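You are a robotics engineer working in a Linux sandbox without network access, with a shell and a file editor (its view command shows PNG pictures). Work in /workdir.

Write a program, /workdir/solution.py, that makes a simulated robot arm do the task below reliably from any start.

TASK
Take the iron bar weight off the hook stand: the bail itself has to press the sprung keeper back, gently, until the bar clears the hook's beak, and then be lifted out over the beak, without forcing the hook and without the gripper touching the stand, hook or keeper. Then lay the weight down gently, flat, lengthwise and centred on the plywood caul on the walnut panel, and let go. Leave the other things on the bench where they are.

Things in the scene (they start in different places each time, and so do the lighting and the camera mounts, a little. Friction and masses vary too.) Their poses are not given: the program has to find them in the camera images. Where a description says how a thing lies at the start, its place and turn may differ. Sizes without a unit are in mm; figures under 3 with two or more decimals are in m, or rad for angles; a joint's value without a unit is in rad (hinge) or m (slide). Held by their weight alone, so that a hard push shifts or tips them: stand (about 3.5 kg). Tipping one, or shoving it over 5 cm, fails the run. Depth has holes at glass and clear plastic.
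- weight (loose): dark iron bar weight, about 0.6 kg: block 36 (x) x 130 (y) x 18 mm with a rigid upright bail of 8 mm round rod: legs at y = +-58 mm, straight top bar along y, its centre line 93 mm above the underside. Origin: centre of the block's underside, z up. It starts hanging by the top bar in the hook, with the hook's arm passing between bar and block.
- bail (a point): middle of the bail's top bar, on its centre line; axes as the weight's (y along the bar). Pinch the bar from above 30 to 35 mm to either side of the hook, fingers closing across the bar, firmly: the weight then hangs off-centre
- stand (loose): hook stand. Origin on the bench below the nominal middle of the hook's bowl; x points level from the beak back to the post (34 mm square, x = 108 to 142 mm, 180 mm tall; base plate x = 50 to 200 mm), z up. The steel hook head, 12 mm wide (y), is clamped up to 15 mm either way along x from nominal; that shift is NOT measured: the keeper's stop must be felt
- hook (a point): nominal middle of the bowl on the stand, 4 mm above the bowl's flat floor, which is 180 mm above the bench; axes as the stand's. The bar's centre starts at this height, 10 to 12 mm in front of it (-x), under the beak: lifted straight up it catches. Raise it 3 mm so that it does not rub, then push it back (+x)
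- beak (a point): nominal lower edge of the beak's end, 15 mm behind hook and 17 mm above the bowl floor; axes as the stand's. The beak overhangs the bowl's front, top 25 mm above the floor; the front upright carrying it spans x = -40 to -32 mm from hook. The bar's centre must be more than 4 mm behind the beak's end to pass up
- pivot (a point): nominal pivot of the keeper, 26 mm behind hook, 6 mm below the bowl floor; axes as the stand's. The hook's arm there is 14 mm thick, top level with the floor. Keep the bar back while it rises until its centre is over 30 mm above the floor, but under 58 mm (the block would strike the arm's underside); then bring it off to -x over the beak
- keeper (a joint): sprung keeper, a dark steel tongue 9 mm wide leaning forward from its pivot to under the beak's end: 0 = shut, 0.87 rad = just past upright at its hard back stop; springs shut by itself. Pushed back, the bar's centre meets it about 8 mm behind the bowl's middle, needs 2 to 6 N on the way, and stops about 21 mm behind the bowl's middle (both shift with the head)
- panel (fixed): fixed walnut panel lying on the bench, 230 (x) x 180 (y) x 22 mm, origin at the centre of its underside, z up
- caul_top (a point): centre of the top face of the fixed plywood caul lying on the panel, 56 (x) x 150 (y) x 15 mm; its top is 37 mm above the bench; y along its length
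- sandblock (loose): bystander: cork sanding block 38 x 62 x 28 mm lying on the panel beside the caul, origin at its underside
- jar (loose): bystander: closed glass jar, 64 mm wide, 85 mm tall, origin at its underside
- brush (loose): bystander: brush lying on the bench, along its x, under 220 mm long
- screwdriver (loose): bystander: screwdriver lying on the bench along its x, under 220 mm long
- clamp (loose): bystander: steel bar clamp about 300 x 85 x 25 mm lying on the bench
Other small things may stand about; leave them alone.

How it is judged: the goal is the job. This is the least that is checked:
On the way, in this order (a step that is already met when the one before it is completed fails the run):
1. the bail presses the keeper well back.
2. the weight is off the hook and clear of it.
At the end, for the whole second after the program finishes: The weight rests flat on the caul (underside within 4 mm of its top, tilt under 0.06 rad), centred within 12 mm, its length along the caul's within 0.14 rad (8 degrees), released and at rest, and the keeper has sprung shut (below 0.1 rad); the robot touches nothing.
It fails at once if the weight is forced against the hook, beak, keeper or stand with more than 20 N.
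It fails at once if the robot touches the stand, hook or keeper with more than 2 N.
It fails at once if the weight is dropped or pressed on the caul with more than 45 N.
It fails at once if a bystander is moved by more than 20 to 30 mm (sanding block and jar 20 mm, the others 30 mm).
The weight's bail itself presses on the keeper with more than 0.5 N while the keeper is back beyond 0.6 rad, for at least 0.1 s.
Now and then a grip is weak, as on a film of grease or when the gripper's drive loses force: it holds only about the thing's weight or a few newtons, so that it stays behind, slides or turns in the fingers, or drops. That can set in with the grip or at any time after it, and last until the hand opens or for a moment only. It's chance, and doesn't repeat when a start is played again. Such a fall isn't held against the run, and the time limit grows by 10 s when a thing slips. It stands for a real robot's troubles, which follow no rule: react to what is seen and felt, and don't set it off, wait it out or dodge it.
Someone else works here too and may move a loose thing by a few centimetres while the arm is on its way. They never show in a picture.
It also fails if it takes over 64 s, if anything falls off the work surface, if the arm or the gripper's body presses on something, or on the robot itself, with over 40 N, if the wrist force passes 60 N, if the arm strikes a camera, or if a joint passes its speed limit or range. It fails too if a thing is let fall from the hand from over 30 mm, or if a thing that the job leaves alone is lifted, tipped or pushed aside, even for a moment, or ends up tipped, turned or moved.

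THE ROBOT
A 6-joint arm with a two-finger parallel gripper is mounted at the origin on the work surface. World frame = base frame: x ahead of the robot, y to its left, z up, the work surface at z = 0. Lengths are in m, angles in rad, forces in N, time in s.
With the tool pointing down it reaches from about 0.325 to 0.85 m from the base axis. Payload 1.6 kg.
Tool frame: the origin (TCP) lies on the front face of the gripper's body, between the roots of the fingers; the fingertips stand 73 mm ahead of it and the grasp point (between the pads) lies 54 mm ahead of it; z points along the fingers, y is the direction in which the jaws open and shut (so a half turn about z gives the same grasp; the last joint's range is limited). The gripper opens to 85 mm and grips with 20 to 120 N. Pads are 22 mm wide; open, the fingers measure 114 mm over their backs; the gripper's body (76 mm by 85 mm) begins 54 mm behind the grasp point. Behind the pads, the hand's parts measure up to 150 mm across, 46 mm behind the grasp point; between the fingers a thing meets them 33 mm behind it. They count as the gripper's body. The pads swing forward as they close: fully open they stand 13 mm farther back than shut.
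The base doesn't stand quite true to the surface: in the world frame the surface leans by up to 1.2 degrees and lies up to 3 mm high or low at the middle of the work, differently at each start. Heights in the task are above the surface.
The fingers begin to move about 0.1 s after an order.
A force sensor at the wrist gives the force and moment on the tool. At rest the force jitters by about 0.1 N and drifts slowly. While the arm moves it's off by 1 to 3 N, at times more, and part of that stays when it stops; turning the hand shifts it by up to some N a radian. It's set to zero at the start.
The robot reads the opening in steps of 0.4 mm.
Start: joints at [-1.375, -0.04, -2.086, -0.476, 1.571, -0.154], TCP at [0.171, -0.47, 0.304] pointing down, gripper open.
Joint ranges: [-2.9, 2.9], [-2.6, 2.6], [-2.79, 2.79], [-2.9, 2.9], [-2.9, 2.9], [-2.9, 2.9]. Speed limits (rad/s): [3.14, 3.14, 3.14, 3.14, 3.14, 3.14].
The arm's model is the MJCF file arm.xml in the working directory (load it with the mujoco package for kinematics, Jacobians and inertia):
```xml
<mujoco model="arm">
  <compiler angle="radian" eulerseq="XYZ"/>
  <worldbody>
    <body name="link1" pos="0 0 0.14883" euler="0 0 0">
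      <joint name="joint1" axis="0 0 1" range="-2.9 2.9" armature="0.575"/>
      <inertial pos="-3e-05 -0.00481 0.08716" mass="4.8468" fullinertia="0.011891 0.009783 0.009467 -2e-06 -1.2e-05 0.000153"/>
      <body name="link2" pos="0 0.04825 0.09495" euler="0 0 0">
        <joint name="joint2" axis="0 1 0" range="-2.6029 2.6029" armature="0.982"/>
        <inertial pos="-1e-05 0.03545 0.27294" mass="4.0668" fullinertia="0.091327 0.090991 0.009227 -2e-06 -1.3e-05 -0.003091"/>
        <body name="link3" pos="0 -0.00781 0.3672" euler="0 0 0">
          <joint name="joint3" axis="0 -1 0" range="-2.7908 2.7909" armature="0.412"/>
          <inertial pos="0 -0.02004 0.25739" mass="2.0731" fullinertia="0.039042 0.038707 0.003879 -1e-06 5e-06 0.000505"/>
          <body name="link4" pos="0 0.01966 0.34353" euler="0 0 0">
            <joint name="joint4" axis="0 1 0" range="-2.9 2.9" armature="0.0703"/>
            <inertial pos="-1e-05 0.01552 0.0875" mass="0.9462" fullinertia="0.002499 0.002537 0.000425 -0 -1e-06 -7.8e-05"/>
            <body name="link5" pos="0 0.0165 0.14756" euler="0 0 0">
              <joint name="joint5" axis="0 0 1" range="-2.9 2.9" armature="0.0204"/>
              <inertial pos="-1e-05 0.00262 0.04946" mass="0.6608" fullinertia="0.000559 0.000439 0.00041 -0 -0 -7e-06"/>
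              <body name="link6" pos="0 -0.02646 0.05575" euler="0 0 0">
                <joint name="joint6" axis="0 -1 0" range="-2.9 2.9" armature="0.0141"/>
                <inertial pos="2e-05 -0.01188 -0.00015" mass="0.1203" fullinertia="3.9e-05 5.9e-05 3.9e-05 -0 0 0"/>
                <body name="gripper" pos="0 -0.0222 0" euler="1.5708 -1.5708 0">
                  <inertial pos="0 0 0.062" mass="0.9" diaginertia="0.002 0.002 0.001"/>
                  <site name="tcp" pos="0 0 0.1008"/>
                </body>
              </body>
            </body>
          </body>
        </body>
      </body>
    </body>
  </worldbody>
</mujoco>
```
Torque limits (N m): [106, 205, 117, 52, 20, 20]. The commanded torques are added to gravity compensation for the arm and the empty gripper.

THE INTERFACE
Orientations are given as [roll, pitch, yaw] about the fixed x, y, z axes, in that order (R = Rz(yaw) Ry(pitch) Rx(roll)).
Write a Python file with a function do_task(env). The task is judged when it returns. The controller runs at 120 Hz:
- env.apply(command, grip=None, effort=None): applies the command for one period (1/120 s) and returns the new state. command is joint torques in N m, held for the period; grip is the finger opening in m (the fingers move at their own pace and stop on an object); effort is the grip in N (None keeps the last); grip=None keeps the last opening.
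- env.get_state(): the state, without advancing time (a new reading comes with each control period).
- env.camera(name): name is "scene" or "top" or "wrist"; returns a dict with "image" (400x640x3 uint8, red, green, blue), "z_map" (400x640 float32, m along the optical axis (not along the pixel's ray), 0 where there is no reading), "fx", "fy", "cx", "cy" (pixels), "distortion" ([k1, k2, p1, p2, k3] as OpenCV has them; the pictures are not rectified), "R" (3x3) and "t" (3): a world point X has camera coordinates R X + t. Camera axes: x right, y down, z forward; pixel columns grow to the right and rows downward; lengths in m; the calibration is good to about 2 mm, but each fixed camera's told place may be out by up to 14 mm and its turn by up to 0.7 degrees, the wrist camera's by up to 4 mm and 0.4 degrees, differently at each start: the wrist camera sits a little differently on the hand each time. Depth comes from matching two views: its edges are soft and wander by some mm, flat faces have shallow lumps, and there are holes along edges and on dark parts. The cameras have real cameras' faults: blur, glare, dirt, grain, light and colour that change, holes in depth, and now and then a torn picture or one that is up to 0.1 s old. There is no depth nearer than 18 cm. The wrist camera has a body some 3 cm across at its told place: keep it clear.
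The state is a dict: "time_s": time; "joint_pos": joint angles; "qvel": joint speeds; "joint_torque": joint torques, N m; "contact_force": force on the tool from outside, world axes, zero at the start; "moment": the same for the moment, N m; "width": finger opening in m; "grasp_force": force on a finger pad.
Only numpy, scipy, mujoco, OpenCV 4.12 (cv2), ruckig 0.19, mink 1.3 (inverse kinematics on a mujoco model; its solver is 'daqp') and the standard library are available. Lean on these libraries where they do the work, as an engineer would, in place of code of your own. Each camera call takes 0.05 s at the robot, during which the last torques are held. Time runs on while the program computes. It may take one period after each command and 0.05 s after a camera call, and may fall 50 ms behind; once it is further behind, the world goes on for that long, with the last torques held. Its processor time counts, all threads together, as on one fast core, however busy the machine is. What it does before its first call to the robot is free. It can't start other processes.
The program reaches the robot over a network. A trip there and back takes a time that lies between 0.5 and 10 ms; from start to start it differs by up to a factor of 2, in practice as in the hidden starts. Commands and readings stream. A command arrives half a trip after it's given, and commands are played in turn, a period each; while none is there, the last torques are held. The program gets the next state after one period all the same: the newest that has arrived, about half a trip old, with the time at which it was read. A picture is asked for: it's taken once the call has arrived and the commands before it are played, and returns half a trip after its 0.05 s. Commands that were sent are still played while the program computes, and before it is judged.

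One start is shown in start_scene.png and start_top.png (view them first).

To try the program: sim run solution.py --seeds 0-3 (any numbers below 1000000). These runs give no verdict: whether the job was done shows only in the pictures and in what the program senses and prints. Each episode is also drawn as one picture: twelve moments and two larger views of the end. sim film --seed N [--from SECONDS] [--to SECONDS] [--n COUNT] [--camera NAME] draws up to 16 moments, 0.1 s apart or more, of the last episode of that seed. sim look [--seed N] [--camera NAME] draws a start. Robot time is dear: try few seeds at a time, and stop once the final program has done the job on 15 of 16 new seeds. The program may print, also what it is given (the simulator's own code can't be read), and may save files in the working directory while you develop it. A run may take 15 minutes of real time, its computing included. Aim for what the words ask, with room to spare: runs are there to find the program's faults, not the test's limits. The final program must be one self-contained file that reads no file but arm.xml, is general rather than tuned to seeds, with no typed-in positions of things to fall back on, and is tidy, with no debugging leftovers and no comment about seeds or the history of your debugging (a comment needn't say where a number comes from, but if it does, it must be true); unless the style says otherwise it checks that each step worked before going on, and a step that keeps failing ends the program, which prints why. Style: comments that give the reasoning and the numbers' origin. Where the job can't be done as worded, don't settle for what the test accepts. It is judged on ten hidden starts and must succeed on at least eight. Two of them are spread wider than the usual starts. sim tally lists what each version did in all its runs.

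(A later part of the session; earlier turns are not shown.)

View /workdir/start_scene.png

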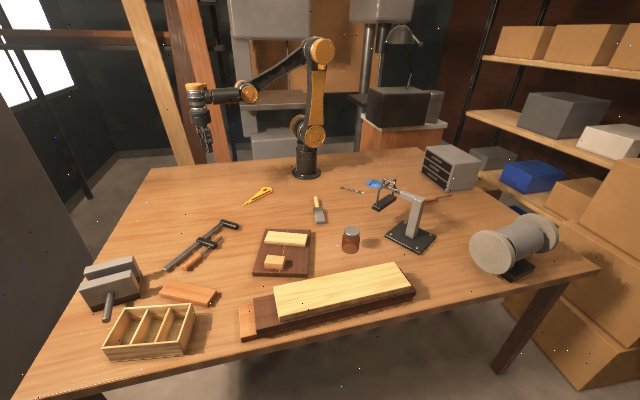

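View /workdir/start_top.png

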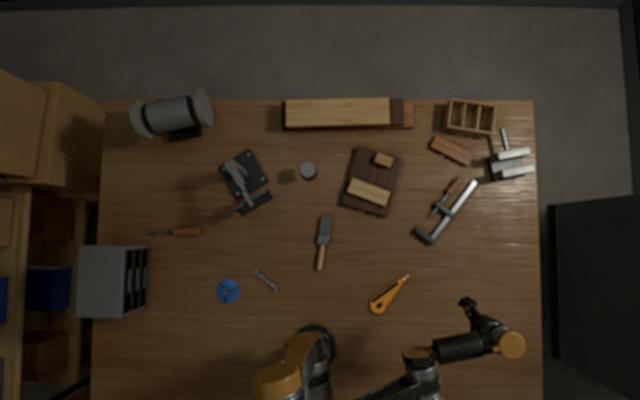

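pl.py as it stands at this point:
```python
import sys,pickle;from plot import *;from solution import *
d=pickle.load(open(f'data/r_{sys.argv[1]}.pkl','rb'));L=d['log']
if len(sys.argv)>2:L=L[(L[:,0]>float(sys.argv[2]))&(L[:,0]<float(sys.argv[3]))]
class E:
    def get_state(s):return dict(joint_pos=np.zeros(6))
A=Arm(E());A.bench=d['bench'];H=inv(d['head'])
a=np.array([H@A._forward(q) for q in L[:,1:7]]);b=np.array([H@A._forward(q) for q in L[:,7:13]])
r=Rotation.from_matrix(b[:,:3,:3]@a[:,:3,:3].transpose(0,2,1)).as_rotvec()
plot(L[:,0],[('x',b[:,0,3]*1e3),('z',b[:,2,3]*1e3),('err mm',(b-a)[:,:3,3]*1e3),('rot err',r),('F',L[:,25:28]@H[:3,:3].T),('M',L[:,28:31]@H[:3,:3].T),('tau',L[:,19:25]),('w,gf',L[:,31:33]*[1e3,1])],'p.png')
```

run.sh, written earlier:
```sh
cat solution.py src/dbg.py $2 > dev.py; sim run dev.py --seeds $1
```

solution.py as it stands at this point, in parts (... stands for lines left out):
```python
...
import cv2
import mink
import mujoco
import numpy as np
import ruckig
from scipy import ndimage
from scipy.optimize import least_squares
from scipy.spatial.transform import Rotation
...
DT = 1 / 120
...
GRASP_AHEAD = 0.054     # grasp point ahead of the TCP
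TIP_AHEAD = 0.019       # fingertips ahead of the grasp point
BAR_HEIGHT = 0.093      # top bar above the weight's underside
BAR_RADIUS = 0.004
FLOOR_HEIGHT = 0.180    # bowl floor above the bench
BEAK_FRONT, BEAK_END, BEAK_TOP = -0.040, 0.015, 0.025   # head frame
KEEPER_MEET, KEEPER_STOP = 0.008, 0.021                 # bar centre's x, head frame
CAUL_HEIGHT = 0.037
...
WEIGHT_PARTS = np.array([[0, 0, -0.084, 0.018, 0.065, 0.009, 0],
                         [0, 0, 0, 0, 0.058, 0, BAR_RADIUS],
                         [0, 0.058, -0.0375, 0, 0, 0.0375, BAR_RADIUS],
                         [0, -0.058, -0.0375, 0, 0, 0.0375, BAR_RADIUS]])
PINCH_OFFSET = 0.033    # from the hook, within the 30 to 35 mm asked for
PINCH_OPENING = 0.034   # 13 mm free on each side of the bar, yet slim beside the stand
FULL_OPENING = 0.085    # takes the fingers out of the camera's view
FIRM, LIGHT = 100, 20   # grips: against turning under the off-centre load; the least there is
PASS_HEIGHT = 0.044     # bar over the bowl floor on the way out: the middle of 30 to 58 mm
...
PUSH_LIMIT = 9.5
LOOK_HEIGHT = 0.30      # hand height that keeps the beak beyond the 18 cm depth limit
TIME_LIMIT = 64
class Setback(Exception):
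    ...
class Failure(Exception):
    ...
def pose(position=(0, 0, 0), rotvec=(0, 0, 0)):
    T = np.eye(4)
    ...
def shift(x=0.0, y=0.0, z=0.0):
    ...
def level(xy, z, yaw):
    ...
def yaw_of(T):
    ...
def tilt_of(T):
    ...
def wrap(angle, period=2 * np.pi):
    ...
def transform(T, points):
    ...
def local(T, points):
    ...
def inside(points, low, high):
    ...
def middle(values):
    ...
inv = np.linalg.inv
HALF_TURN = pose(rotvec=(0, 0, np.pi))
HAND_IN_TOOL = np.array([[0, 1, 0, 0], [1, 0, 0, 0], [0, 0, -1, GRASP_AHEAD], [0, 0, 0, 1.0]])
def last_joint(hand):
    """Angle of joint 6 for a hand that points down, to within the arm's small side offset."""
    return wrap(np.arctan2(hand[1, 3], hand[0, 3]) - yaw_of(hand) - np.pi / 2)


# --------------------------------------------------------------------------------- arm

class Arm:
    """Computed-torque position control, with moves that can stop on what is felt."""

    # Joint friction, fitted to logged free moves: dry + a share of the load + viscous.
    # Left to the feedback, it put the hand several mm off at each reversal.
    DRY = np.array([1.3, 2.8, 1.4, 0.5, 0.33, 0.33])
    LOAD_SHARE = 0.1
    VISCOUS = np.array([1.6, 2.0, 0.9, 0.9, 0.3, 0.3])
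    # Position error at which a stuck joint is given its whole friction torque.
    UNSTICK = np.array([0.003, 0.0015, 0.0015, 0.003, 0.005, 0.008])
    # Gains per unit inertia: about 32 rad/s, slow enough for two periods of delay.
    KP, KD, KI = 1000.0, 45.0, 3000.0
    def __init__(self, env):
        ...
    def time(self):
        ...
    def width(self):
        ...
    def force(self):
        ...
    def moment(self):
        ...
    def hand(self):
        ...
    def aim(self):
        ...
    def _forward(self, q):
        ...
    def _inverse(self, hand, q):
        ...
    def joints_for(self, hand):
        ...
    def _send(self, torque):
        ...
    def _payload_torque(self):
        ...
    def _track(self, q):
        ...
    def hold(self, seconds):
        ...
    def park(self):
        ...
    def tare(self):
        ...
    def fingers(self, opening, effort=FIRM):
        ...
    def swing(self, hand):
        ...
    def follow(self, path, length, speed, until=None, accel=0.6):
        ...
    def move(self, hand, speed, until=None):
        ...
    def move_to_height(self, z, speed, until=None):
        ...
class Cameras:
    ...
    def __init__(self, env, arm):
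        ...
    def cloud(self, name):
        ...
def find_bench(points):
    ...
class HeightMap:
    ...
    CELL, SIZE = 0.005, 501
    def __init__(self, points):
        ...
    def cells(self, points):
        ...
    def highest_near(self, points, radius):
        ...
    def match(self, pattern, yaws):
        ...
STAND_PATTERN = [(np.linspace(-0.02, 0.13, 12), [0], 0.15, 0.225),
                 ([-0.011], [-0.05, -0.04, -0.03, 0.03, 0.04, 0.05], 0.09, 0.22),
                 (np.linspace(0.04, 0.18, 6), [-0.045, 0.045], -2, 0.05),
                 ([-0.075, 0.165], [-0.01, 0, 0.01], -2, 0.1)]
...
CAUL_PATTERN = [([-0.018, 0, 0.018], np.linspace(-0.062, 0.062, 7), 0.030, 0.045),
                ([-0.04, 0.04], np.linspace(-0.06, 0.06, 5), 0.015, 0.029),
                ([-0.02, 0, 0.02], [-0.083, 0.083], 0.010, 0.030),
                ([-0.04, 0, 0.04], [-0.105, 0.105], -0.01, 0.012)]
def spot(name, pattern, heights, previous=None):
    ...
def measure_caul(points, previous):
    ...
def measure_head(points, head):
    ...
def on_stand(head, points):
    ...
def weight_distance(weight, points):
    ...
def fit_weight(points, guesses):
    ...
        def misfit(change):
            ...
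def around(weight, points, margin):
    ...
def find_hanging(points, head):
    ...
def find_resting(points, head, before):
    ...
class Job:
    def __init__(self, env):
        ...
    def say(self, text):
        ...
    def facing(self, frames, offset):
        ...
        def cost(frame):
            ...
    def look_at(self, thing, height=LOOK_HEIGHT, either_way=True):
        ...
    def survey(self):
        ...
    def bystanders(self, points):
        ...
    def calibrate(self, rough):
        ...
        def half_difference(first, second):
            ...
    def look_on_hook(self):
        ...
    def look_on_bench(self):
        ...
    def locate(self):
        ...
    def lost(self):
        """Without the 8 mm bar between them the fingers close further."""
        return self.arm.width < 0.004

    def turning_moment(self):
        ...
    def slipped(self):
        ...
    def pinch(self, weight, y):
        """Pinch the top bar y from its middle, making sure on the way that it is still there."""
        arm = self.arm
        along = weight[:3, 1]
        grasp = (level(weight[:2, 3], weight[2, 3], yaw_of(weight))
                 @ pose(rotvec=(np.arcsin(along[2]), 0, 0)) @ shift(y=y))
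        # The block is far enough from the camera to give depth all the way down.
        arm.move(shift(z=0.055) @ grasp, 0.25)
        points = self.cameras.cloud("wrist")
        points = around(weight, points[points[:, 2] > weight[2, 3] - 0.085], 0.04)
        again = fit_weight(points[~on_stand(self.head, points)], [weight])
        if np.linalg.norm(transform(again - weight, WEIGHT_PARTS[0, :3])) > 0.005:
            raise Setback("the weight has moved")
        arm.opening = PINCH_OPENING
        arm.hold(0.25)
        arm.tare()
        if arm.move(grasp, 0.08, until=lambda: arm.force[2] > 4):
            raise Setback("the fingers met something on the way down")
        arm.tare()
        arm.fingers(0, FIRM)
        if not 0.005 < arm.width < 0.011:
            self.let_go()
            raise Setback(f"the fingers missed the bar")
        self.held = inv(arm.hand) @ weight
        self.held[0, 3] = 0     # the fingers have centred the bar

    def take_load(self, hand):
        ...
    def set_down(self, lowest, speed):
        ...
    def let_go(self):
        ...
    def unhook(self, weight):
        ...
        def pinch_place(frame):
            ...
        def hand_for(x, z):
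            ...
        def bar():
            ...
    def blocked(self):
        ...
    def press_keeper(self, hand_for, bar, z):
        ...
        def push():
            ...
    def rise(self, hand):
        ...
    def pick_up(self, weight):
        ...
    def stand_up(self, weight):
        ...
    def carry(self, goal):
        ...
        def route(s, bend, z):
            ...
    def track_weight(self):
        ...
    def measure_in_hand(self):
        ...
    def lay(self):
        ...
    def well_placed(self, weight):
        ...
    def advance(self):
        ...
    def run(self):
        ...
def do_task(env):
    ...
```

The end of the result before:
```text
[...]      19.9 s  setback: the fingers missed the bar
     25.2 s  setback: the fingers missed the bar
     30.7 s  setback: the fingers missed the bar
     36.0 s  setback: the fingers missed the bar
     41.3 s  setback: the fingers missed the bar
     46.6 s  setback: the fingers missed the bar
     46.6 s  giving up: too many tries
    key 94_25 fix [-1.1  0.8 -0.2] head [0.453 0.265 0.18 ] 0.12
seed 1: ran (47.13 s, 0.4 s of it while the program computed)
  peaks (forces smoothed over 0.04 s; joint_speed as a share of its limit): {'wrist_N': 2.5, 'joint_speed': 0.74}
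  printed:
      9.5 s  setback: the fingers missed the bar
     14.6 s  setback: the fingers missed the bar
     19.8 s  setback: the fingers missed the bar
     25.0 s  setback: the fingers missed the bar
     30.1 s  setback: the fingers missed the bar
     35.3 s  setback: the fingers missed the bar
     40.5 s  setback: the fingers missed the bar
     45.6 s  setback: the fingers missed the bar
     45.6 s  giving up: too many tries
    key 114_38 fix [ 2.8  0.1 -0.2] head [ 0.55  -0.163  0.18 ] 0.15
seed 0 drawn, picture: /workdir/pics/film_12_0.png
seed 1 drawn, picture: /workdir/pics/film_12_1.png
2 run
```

```bash
cd /workdir; python pl.py 94_25 5 12
```

View /workdir/p.png

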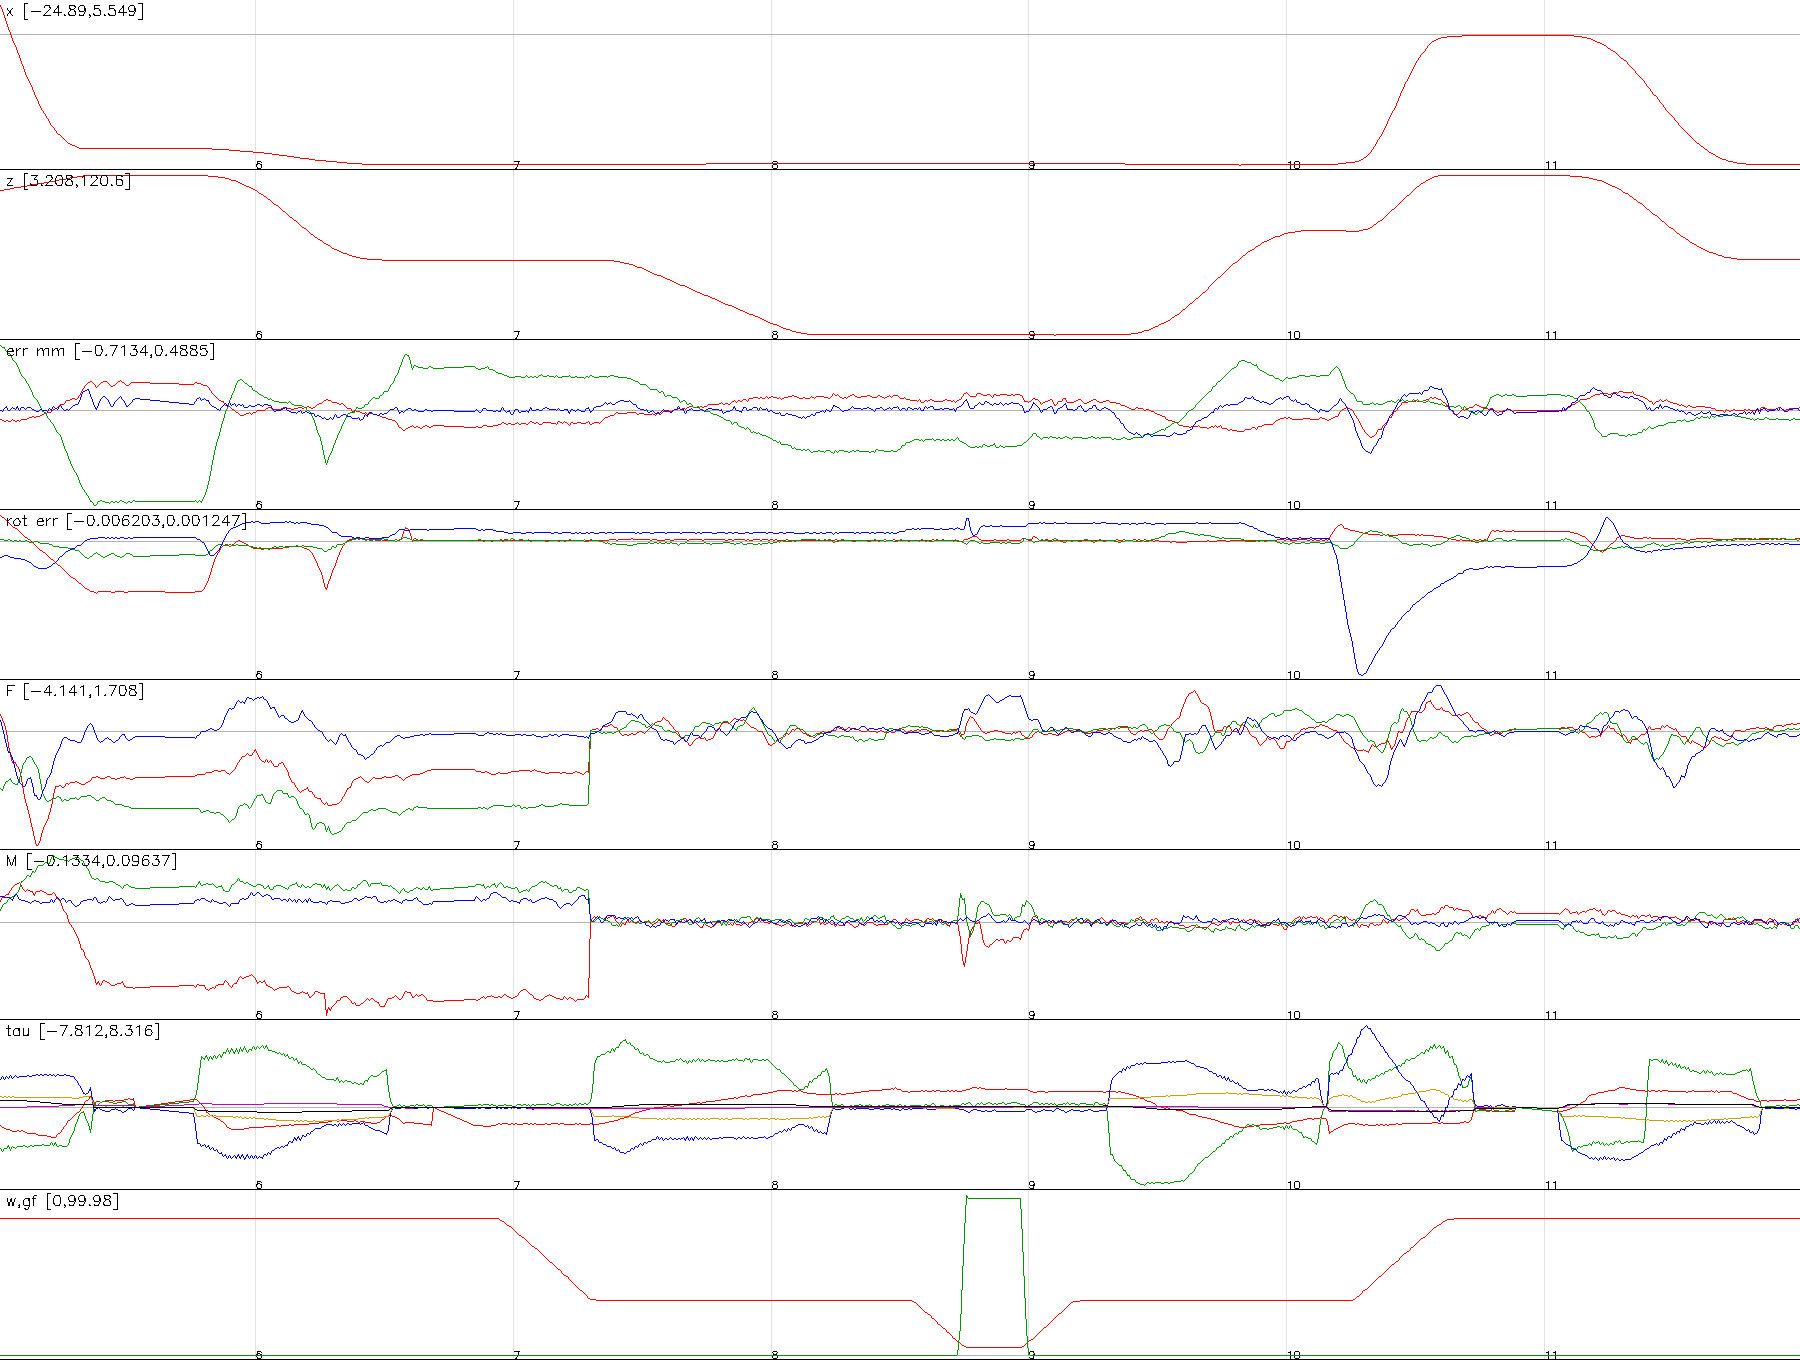

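```bash
cd /workdir; python - <<'E'
s=open('solution.py').read()
s=s.replace('''"""Without the 8 mm bar between them the fingers close further."""
        return self.arm.width < 0.004''','''"""The pads give, so the firmly held bar reads about 5 mm; without it they shut."""
        return self.arm.width < 0.002''').replace("if not 0.005 < arm.width < 0.011:","if self.lost() or arm.width > 0.011:").replace('f"the fingers missed','"the fingers missed').replace("1000.0, 45.0, 3000.0","900.0, 38.0, 3000.0").replace("about 32 rad","30 rad")
open('solution.py','w').write(s)
E
sh run.sh 0-1; python pl.py 94_25 8 24
```

View /workdir/p.png

```text
seed 0: ran (21.71 s, 0.53 s of it while the program computed)
  peaks (forces smoothed over 0.04 s; joint_speed as a share of its limit): {'wrist_N': 9.74, 'joint_speed': 0.74}
  printed:
     12.7 s  keeper at its stop, 21.9 mm behind the bowl's middle (spring 3.9 N)
     15.1 s  setback: the weight slipped or caught while rising past the beak
     16.6 s  setback: the beak or the post is not to be seen
     17.4 s  setback: the beak or the post is not to be seen
     18.0 s  setback: the beak or the post is not to be seen
     18.6 s  setback: the beak or the post is not to be seen
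     19.2 s  setback: the beak or the post is not to be seen
     19.7 s  setback: the beak or the post is not to be seen
     20.2 s  setback: the beak or the post is not to be seen
     20.2 s  giving up: too many tries
    key 94_25 fix [-1.2  0.8 -0.2] head [0.49 0.27 0.  ] -0.15
seed 1: ran (33.64 s, 0.8 s of it while the program computed)
  peaks (forces smoothed over 0.04 s; joint_speed as a share of its limit): {'wrist_N': 9.64, 'joint_speed': 0.74}
  printed:
     11.7 s  keeper at its stop, 21.5 mm behind the bowl's middle (spring 4.0 N)
     13.7 s  setback: the weight slipped or caught while rising past the beak
     20.9 s  keeper at its stop, 21.5 mm behind the bowl's middle (spring 4.1 N)
     23.6 s  the weight is off the hook
      inhand [ 0.4  0.9 -1. ] [-0.024 -0.021 -0.004]
     30.4 s  the weight is laid down
     31.9 s  the weight is 0.7 mm off centre, -0.1 mm high, turned 0.003 rad, tilted 0.002 rad
     31.9 s  done
    key 114_38 fix [ 2.9  0.1 -0.1] head [ 0.55  -0.163  0.18 ] 0.14
seed 0 drawn, picture: /workdir/pics/film_14_0.png
seed 1 drawn, picture: /workdir/pics/film_14_1.png
2 run
```

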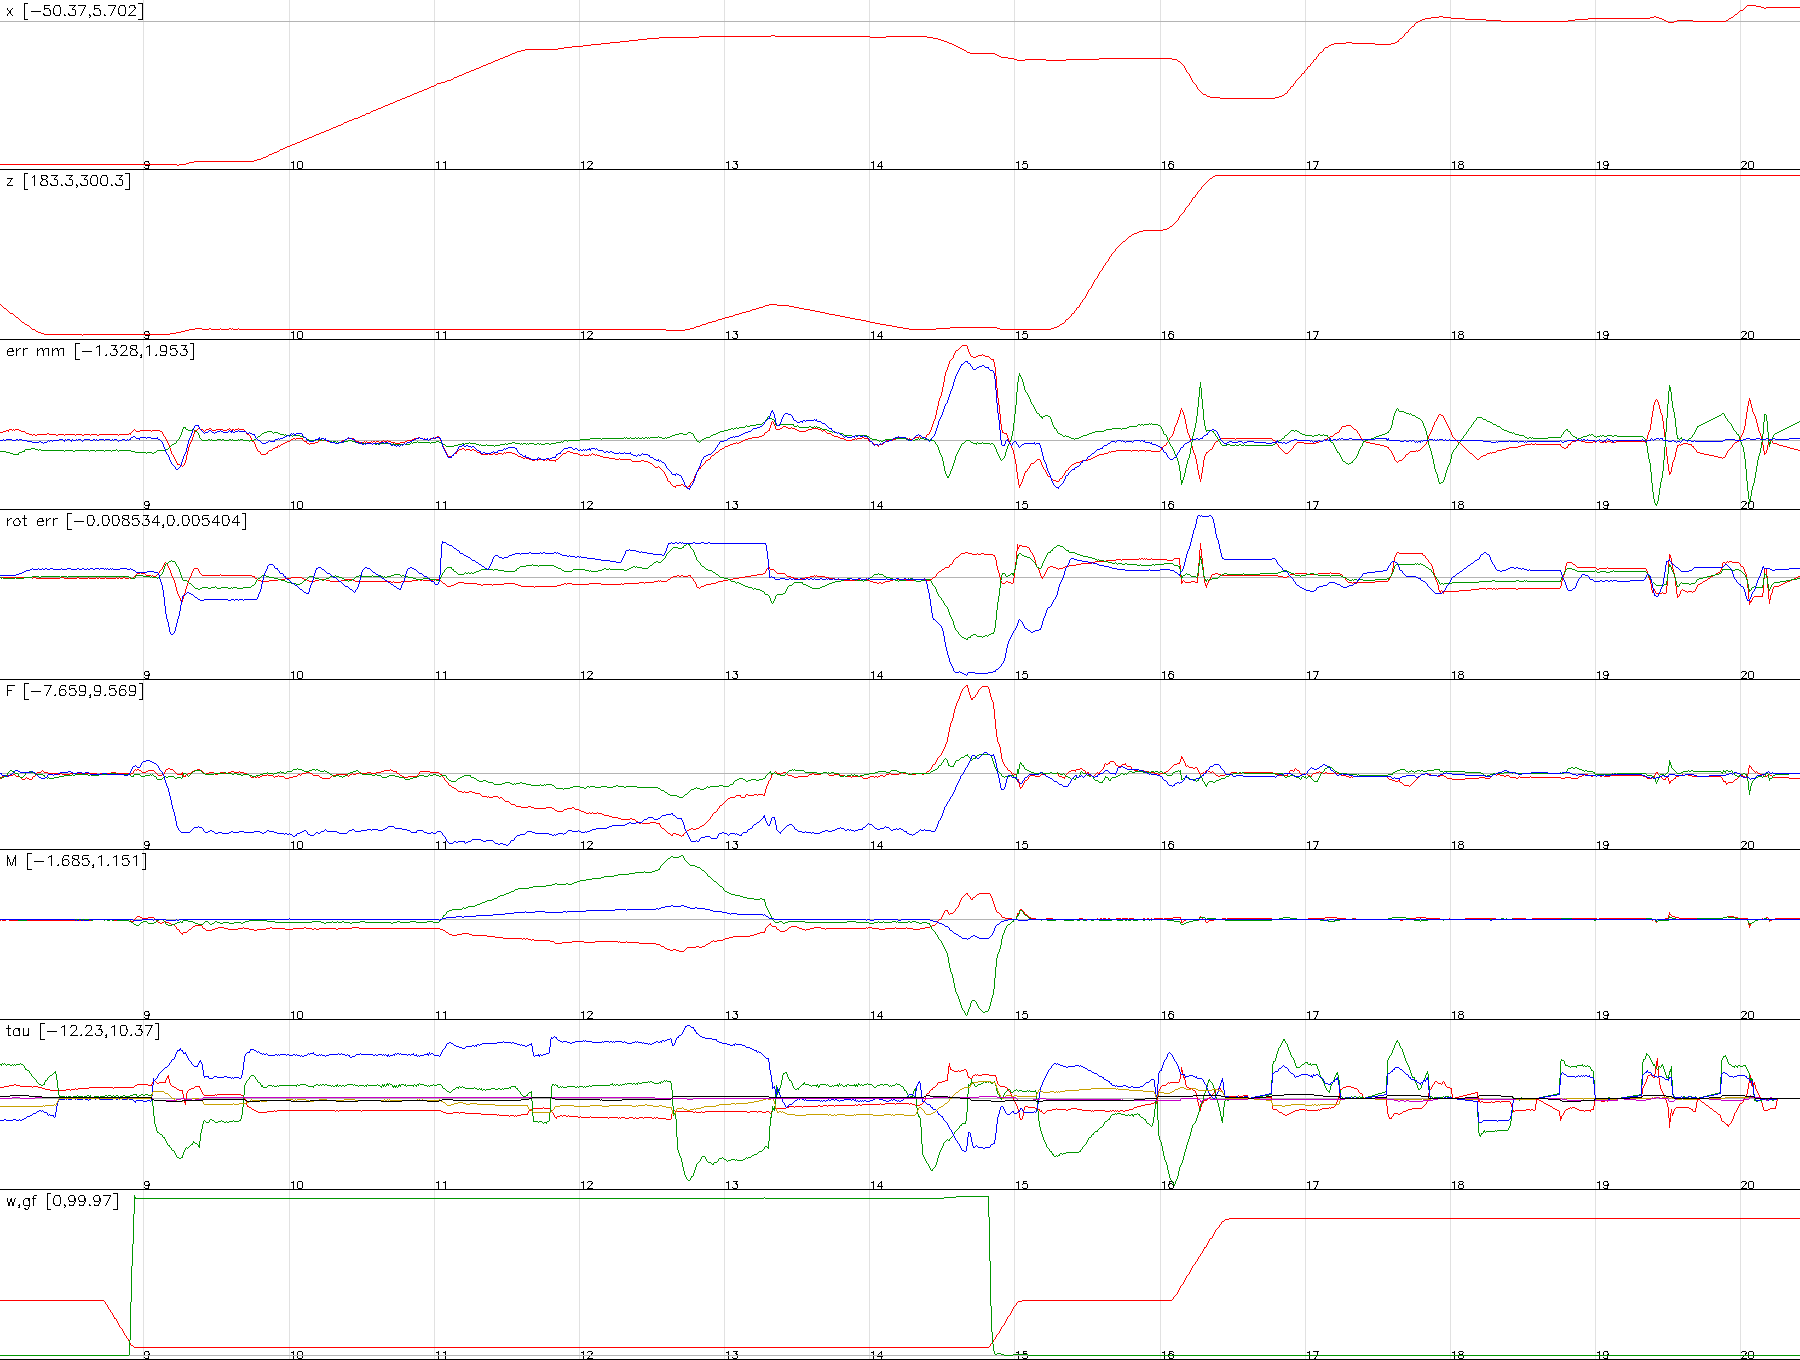

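```bash
cd /workdir; cat >> pl.py <<'E'
if len(sys.argv)>4:
    np.set_printoptions(precision=2,suppress=True,linewidth=150)
    F=L[:,25:28]@H[:3,:3].T;M=L[:,28:31]@H[:3,:3].T
    for i in range(0,len(L),int(sys.argv[4])):print(round(L[i,0],2),b[i,:3,3]*1e3,F[i],M[i]+np.cross([0,0,.1548],F[i]),L[i,31]*1e3,L[i,32].round())
E
python pl.py 114_38 18.5 23.6 8;  python pl.py 114_38 22 32
```

View /workdir/p.png

View /workdir/pics/film_14_1.png

```text
18.51 [  0.64 -32.74   4.27] [-0.16 -0.33  0.39] [ 0.05 -0.05  0.  ] 4.5360000000000005 98.0
18.58 [ -0.01 -32.85   4.99] [-0.04  0.08 -3.08] [-0.04 -0.09 -0.01] 4.5360000000000005 98.0
18.64 [ -0.46 -33.39   6.63] [-0.55 -0.27 -6.26] [-0.2   0.    0.02] 4.5360000000000005 98.0
18.71 [ -0.28 -34.17   8.04] [ 0.01 -0.88 -5.32] [-0.04 -0.03  0.  ] 4.5360000000000005 98.0
18.77 [ -0.19 -33.89   7.99] [-0.26 -0.26 -6.26] [-0.14 -0.01 -0.  ] 4.5360000000000005 98.0
18.84 [ -0.25 -33.96   7.95] [-0.32 -0.01 -6.45] [-0.15 -0.02  0.01] 4.5360000000000005 98.0
18.91 [ -0.33 -34.11   7.93] [-0.34 -0.47 -6.34] [-0.11 -0.01  0.01] 4.5360000000000005 98.0
18.98 [ -0.26 -33.99   7.93] [-0.23 -0.39 -6.38] [-0.12 -0.01 -0.  ] 4.5360000000000005 98.0
19.04 [ -0.09 -33.71   7.89] [-0.44 -0.44 -6.04] [-0.12 -0.06  0.01] 4.5360000000000005 98.0
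19.11 [  0.83 -33.36   7.6 ] [-0.72 -0.23 -6.59] [-0.12 -0.04  0.  ] 4.5360000000000005 98.0
19.18 [  2.59 -33.33   7.8 ] [-0.69 -0.7  -6.38] [-0.07 -0.09  0.01] 4.5360000000000005 98.0
19.24 [  4.08 -33.24   7.72] [-0.   -0.45 -6.08] [-0.11 -0.01 -0.  ] 4.5360000000000005 98.0
19.31 [  5.44 -33.18   7.56] [-0.5  -0.36 -6.8 ] [-0.12  0.03  0.03] 4.5360000000000005 98.0
19.38 [  6.72 -33.24   7.45] [-1.6  -0.53 -7.34] [-0.14 -0.01  0.05] 4.5360000000000005 98.0
19.44 [  8.22 -33.28   7.55] [-1.61 -0.44 -7.01] [-0.15  0.03  0.06] 4.5360000000000005 98.0
19.51 [  9.7  -33.21   7.48] [-2.04 -0.3  -7.05] [-0.17  0.    0.07] 4.5360000000000005 98.0
19.58 [ 11.14 -33.23   7.46] [-2.33 -0.36 -7.26] [-0.16  0.02  0.07] 4.5360000000000005 98.0
19.64 [ 12.61 -33.25   7.5 ] [-3.03 -0.47 -6.87] [-0.15 -0.03  0.08] 4.5360000000000005 98.0
19.71 [ 14.01 -33.22   7.39] [-3.66 -0.56 -6.75] [-0.13 -0.05  0.1 ] 4.5360000000000005 98.0
19.77 [ 15.44 -33.24   7.38] [-3.6  -0.68 -6.87] [-0.11  0.05  0.12] 4.5360000000000005 98.0
19.84 [ 16.81 -33.3    7.43] [-3.58 -0.63 -6.59] [-0.1   0.09  0.13] 4.5360000000000005 98.0
19.91 [ 17.34 -33.31   7.48] [-3.82 -0.21 -6.57] [-0.14  0.07  0.13] 4.5360000000000005 98.0
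19.98 [ 17.33 -33.33   7.49] [-4.15 -0.1  -6.51] [-0.15  0.05  0.13] 4.5360000000000005 98.0
20.04 [ 17.33 -33.32   7.47] [-4.19 -0.14 -6.47] [-0.14  0.05  0.14] 4.5360000000000005 98.0
20.11 [ 17.55 -33.34   7.49] [-4.51 -0.01 -6.55] [-0.16  0.04  0.14] 4.5360000000000005 98.0
20.18 [ 17.98 -33.38   7.5 ] [-4.59  0.04 -6.1 ] [-0.18  0.05  0.15] 4.5360000000000005 98.0
20.24 [ 18.36 -33.38   7.46] [-4.62  0.11 -5.98] [-0.18  0.07  0.15] 4.5360000000000005 98.0
20.31 [ 18.76 -33.42   7.49] [-4.85  0.02 -6.14] [-0.15  0.06  0.16] 4.5360000000000005 98.0
20.38 [ 19.19 -33.42   7.55] [-4.97 -0.09 -5.78] [-0.12  0.07  0.16] 4.5360000000000005 98.0
20.44 [ 19.56 -33.43   7.5 ] [-4.89  0.07 -5.88] [-0.16  0.11  0.17] 4.5360000000000005 98.0
20.51 [ 19.98 -33.45   7.55] [-5.04  0.06 -5.65] [-0.13  0.11  0.17] 4.5360000000000005 98.0
20.58 [ 20.37 -33.45   7.52] [-5.35 -0.17 -5.22] [-0.1   0.08  0.18] 4.5360000000000005 98.0
20.64 [ 20.74 -33.48   7.49] [-5.64 -0.26 -5.11] [-0.08  0.07  0.18] 4.5360000000000005 98.0
20.71 [ 21.14 -33.47   7.5 ] [-5.56 -0.23 -4.7 ] [-0.07  0.1   0.18] 4.5360000000000005 98.0
20.78 [ 21.45 -33.48   7.41] [-6.25 -0.28 -4.33] [-0.06  0.1   0.2 ] 4.5360000000000005 98.0
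20.84 [ 21.59 -33.53   7.27] [-7.3  -0.41 -4.01] [-0.05  0.13  0.24] 4.5360000000000005 98.0
20.91 [ 21.61 -33.53   7.32] [-7.61 -0.43 -4.71] [-0.04  0.1   0.24] 4.5360000000000005 98.0
20.98 [ 21.59 -33.51   8.38] [-6.6  -0.41 -7.36] [-0.14  0.09  0.21] 4.5360000000000005 98.0
21.04 [ 21.74 -33.62  10.93] [-5.73 -0.37 -6.78] [-0.19  0.11  0.18] 4.5360000000000005 98.0
21.11 [ 21.84 -33.69  13.06] [-4.68 -0.28 -6.61] [-0.14  0.07  0.15] 4.5360000000000005 98.0
21.18 [ 21.92 -33.76  15.25] [-3.81 -0.11 -7.16] [-0.19  0.06  0.13] 4.5360000000000005 98.0
21.24 [ 22.05 -33.82  17.49] [-3.54 -0.28 -6.88] [-0.16  0.01  0.11] 4.5360000000000005 98.0
21.31 [ 21.93 -33.79  19.41] [-2.8  -0.17 -6.65] [-0.17  0.05  0.09] 4.5360000000000005 98.0
21.38 [ 21.81 -33.7   21.32] [-2.86 -0.44 -6.32] [-0.12  0.02  0.09] 4.5360000000000005 98.0
21.44 [ 21.73 -33.68  23.37] [-2.53 -0.42 -5.02] [-0.08  0.03  0.08] 4.5360000000000005 98.0
21.51 [ 21.79 -33.42  25.32] [-1.33 -0.05 -5.26] [-0.08 -0.02  0.04] 4.5360000000000005 98.0
21.58 [ 21.96 -33.37  27.3 ] [-0.71 -0.29 -6.5 ] [-0.15 -0.07  0.01] 4.5360000000000005 98.0
21.64 [ 21.99 -33.57  29.6 ] [-0.24 -0.62 -6.06] [-0.11 -0.04 -0.  ] 4.5360000000000005 98.0
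21.71 [ 21.74 -33.36  31.37] [-0.13 -0.16 -5.83] [-0.15 -0.01  0.  ] 4.5360000000000005 98.0
21.78 [ 21.43 -33.24  33.1 ] [-0.24 -0.43 -6.13] [-0.11 -0.01  0.  ] 4.5360000000000005 98.0
21.84 [ 21.39 -33.24  35.22] [-0.08 -0.24 -5.75] [-0.14  0.    0.  ] 4.5360000000000005 98.0
21.91 [ 21.25 -33.16  37.12] [-0.62 -0.52 -6.13] [-0.1  -0.08  0.  ] 4.5360000000000005 98.0
21.98 [ 21.21 -33.17  39.21] [-0.4  -0.33 -6.53] [-0.13 -0.05  0.  ] 4.5360000000000005 98.0
22.04 [ 21.18 -33.15  41.29] [-0.17 -0.25 -6.37] [-0.15 -0.02  0.  ] 4.5360000000000005 98.0
22.11 [ 21.05 -33.08  43.13] [ 0.15 -0.07 -6.15] [-0.17  0.04  0.01] 4.5360000000000005 98.0
22.18 [ 20.95 -33.02  44.15] [-0.   -0.02 -5.84] [-0.17  0.01  0.01] 4.5360000000000005 98.0
22.24 [ 20.89 -32.99  44.11] [-0.12 -0.14 -6.33] [-0.15  0.01  0.  ] 4.5360000000000005 98.0
22.31 [ 20.71 -32.94  44.28] [ 0.37 -0.37 -6.21] [-0.14  0.03  0.01] 4.5360000000000005 98.0
22.38 [ 18.72 -32.44  44.23] [ 0.52 -0.66 -6.07] [-0.11 -0.03  0.  ] 4.5360000000000005 98.0
22.44 [ 14.09 -31.97  44.16] [ 1.47 -0.2  -6.21] [-0.12  0.07 -0.01] 4.5360000000000005 98.0
22.51 [  6.46 -32.74  44.11] [ 0.55 -0.65 -5.53] [-0.02 -0.04 -0.02] 4.5360000000000005 98.0
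22.58 [ -2.15 -33.4   43.91] [ 0.38 -0.16 -6.25] [-0.21  0.11  0.01] 4.5360000000000005 98.0
22.64 [ -9.94 -33.2   43.98] [-0.41 -1.28 -5.5 ] [-0.06 -0.02  0.01] 4.5360000000000005 98.0
22.71 [-17.5  -32.27  43.91] [-0.19 -1.2  -5.58] [ 0.02 -0.02 -0.  ] 4.5360000000000005 98.0
22.78 [-25.45 -32.32  43.96] [ 0.32 -0.05 -5.65] [-0.08  0.01  0.  ] 4.5360000000000005 98.0
22.84 [-33.98 -33.42  44.05] [ 0.08  0.12 -5.71] [-0.21  0.02  0.  ] 4.5360000000000005 98.0
22.91 [-41.84 -33.34  44.11] [ 0.17 -0.8  -6.15] [-0.18  0.09  0.01] 4.5360000000000005 98.0
22.98 [-49.32 -32.46  44.15] [ 0.62  0.06 -5.14] [-0.16  0.08  0.  ] 4.5360000000000005 98.0
23.04 [-57.47 -32.3   43.88] [ 0.66  0.5  -6.54] [-0.16  0.06  0.  ] 4.5360000000000005 98.0
23.11 [-65.84 -33.54  44.33] [-0.33  0.48 -7.41] [-0.25 -0.03  0.01] 4.5360000000000005 98.0
23.18 [-73.62 -33.5   44.52] [ 0.07 -1.25 -6.51] [-0.14  0.05  0.01] 4.5360000000000005 98.0
23.24 [-81.34 -32.53  44.15] [ 0.39 -0.32 -5.98] [-0.09  0.07  0.  ] 4.5360000000000005 98.0
23.31 [-88.94 -32.51  43.99] [-0.39  0.46 -5.74] [-0.17 -0.03  0.  ] 4.5360000000000005 98.0
23.38 [-95.29 -33.7   43.87] [-2.22 -1.05 -5.81] [-0.08 -0.17  0.02] 4.5360000000000005 98.0
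23.44 [-97.59 -32.94  43.94] [-1.31 -0.32 -6.27] [-0.21 -0.02  0.02] 4.5360000000000005 98.0
23.51 [-98.12 -32.72  44.03] [-0.45  0.12 -6.05] [-0.12 -0.01  0.01] 4.5360000000000005 98.0
23.58 [-98.23 -32.86  44.02] [-0.3  -0.21 -6.16] [-0.16 -0.01  0.01] 4.5360000000000005 98.0
```

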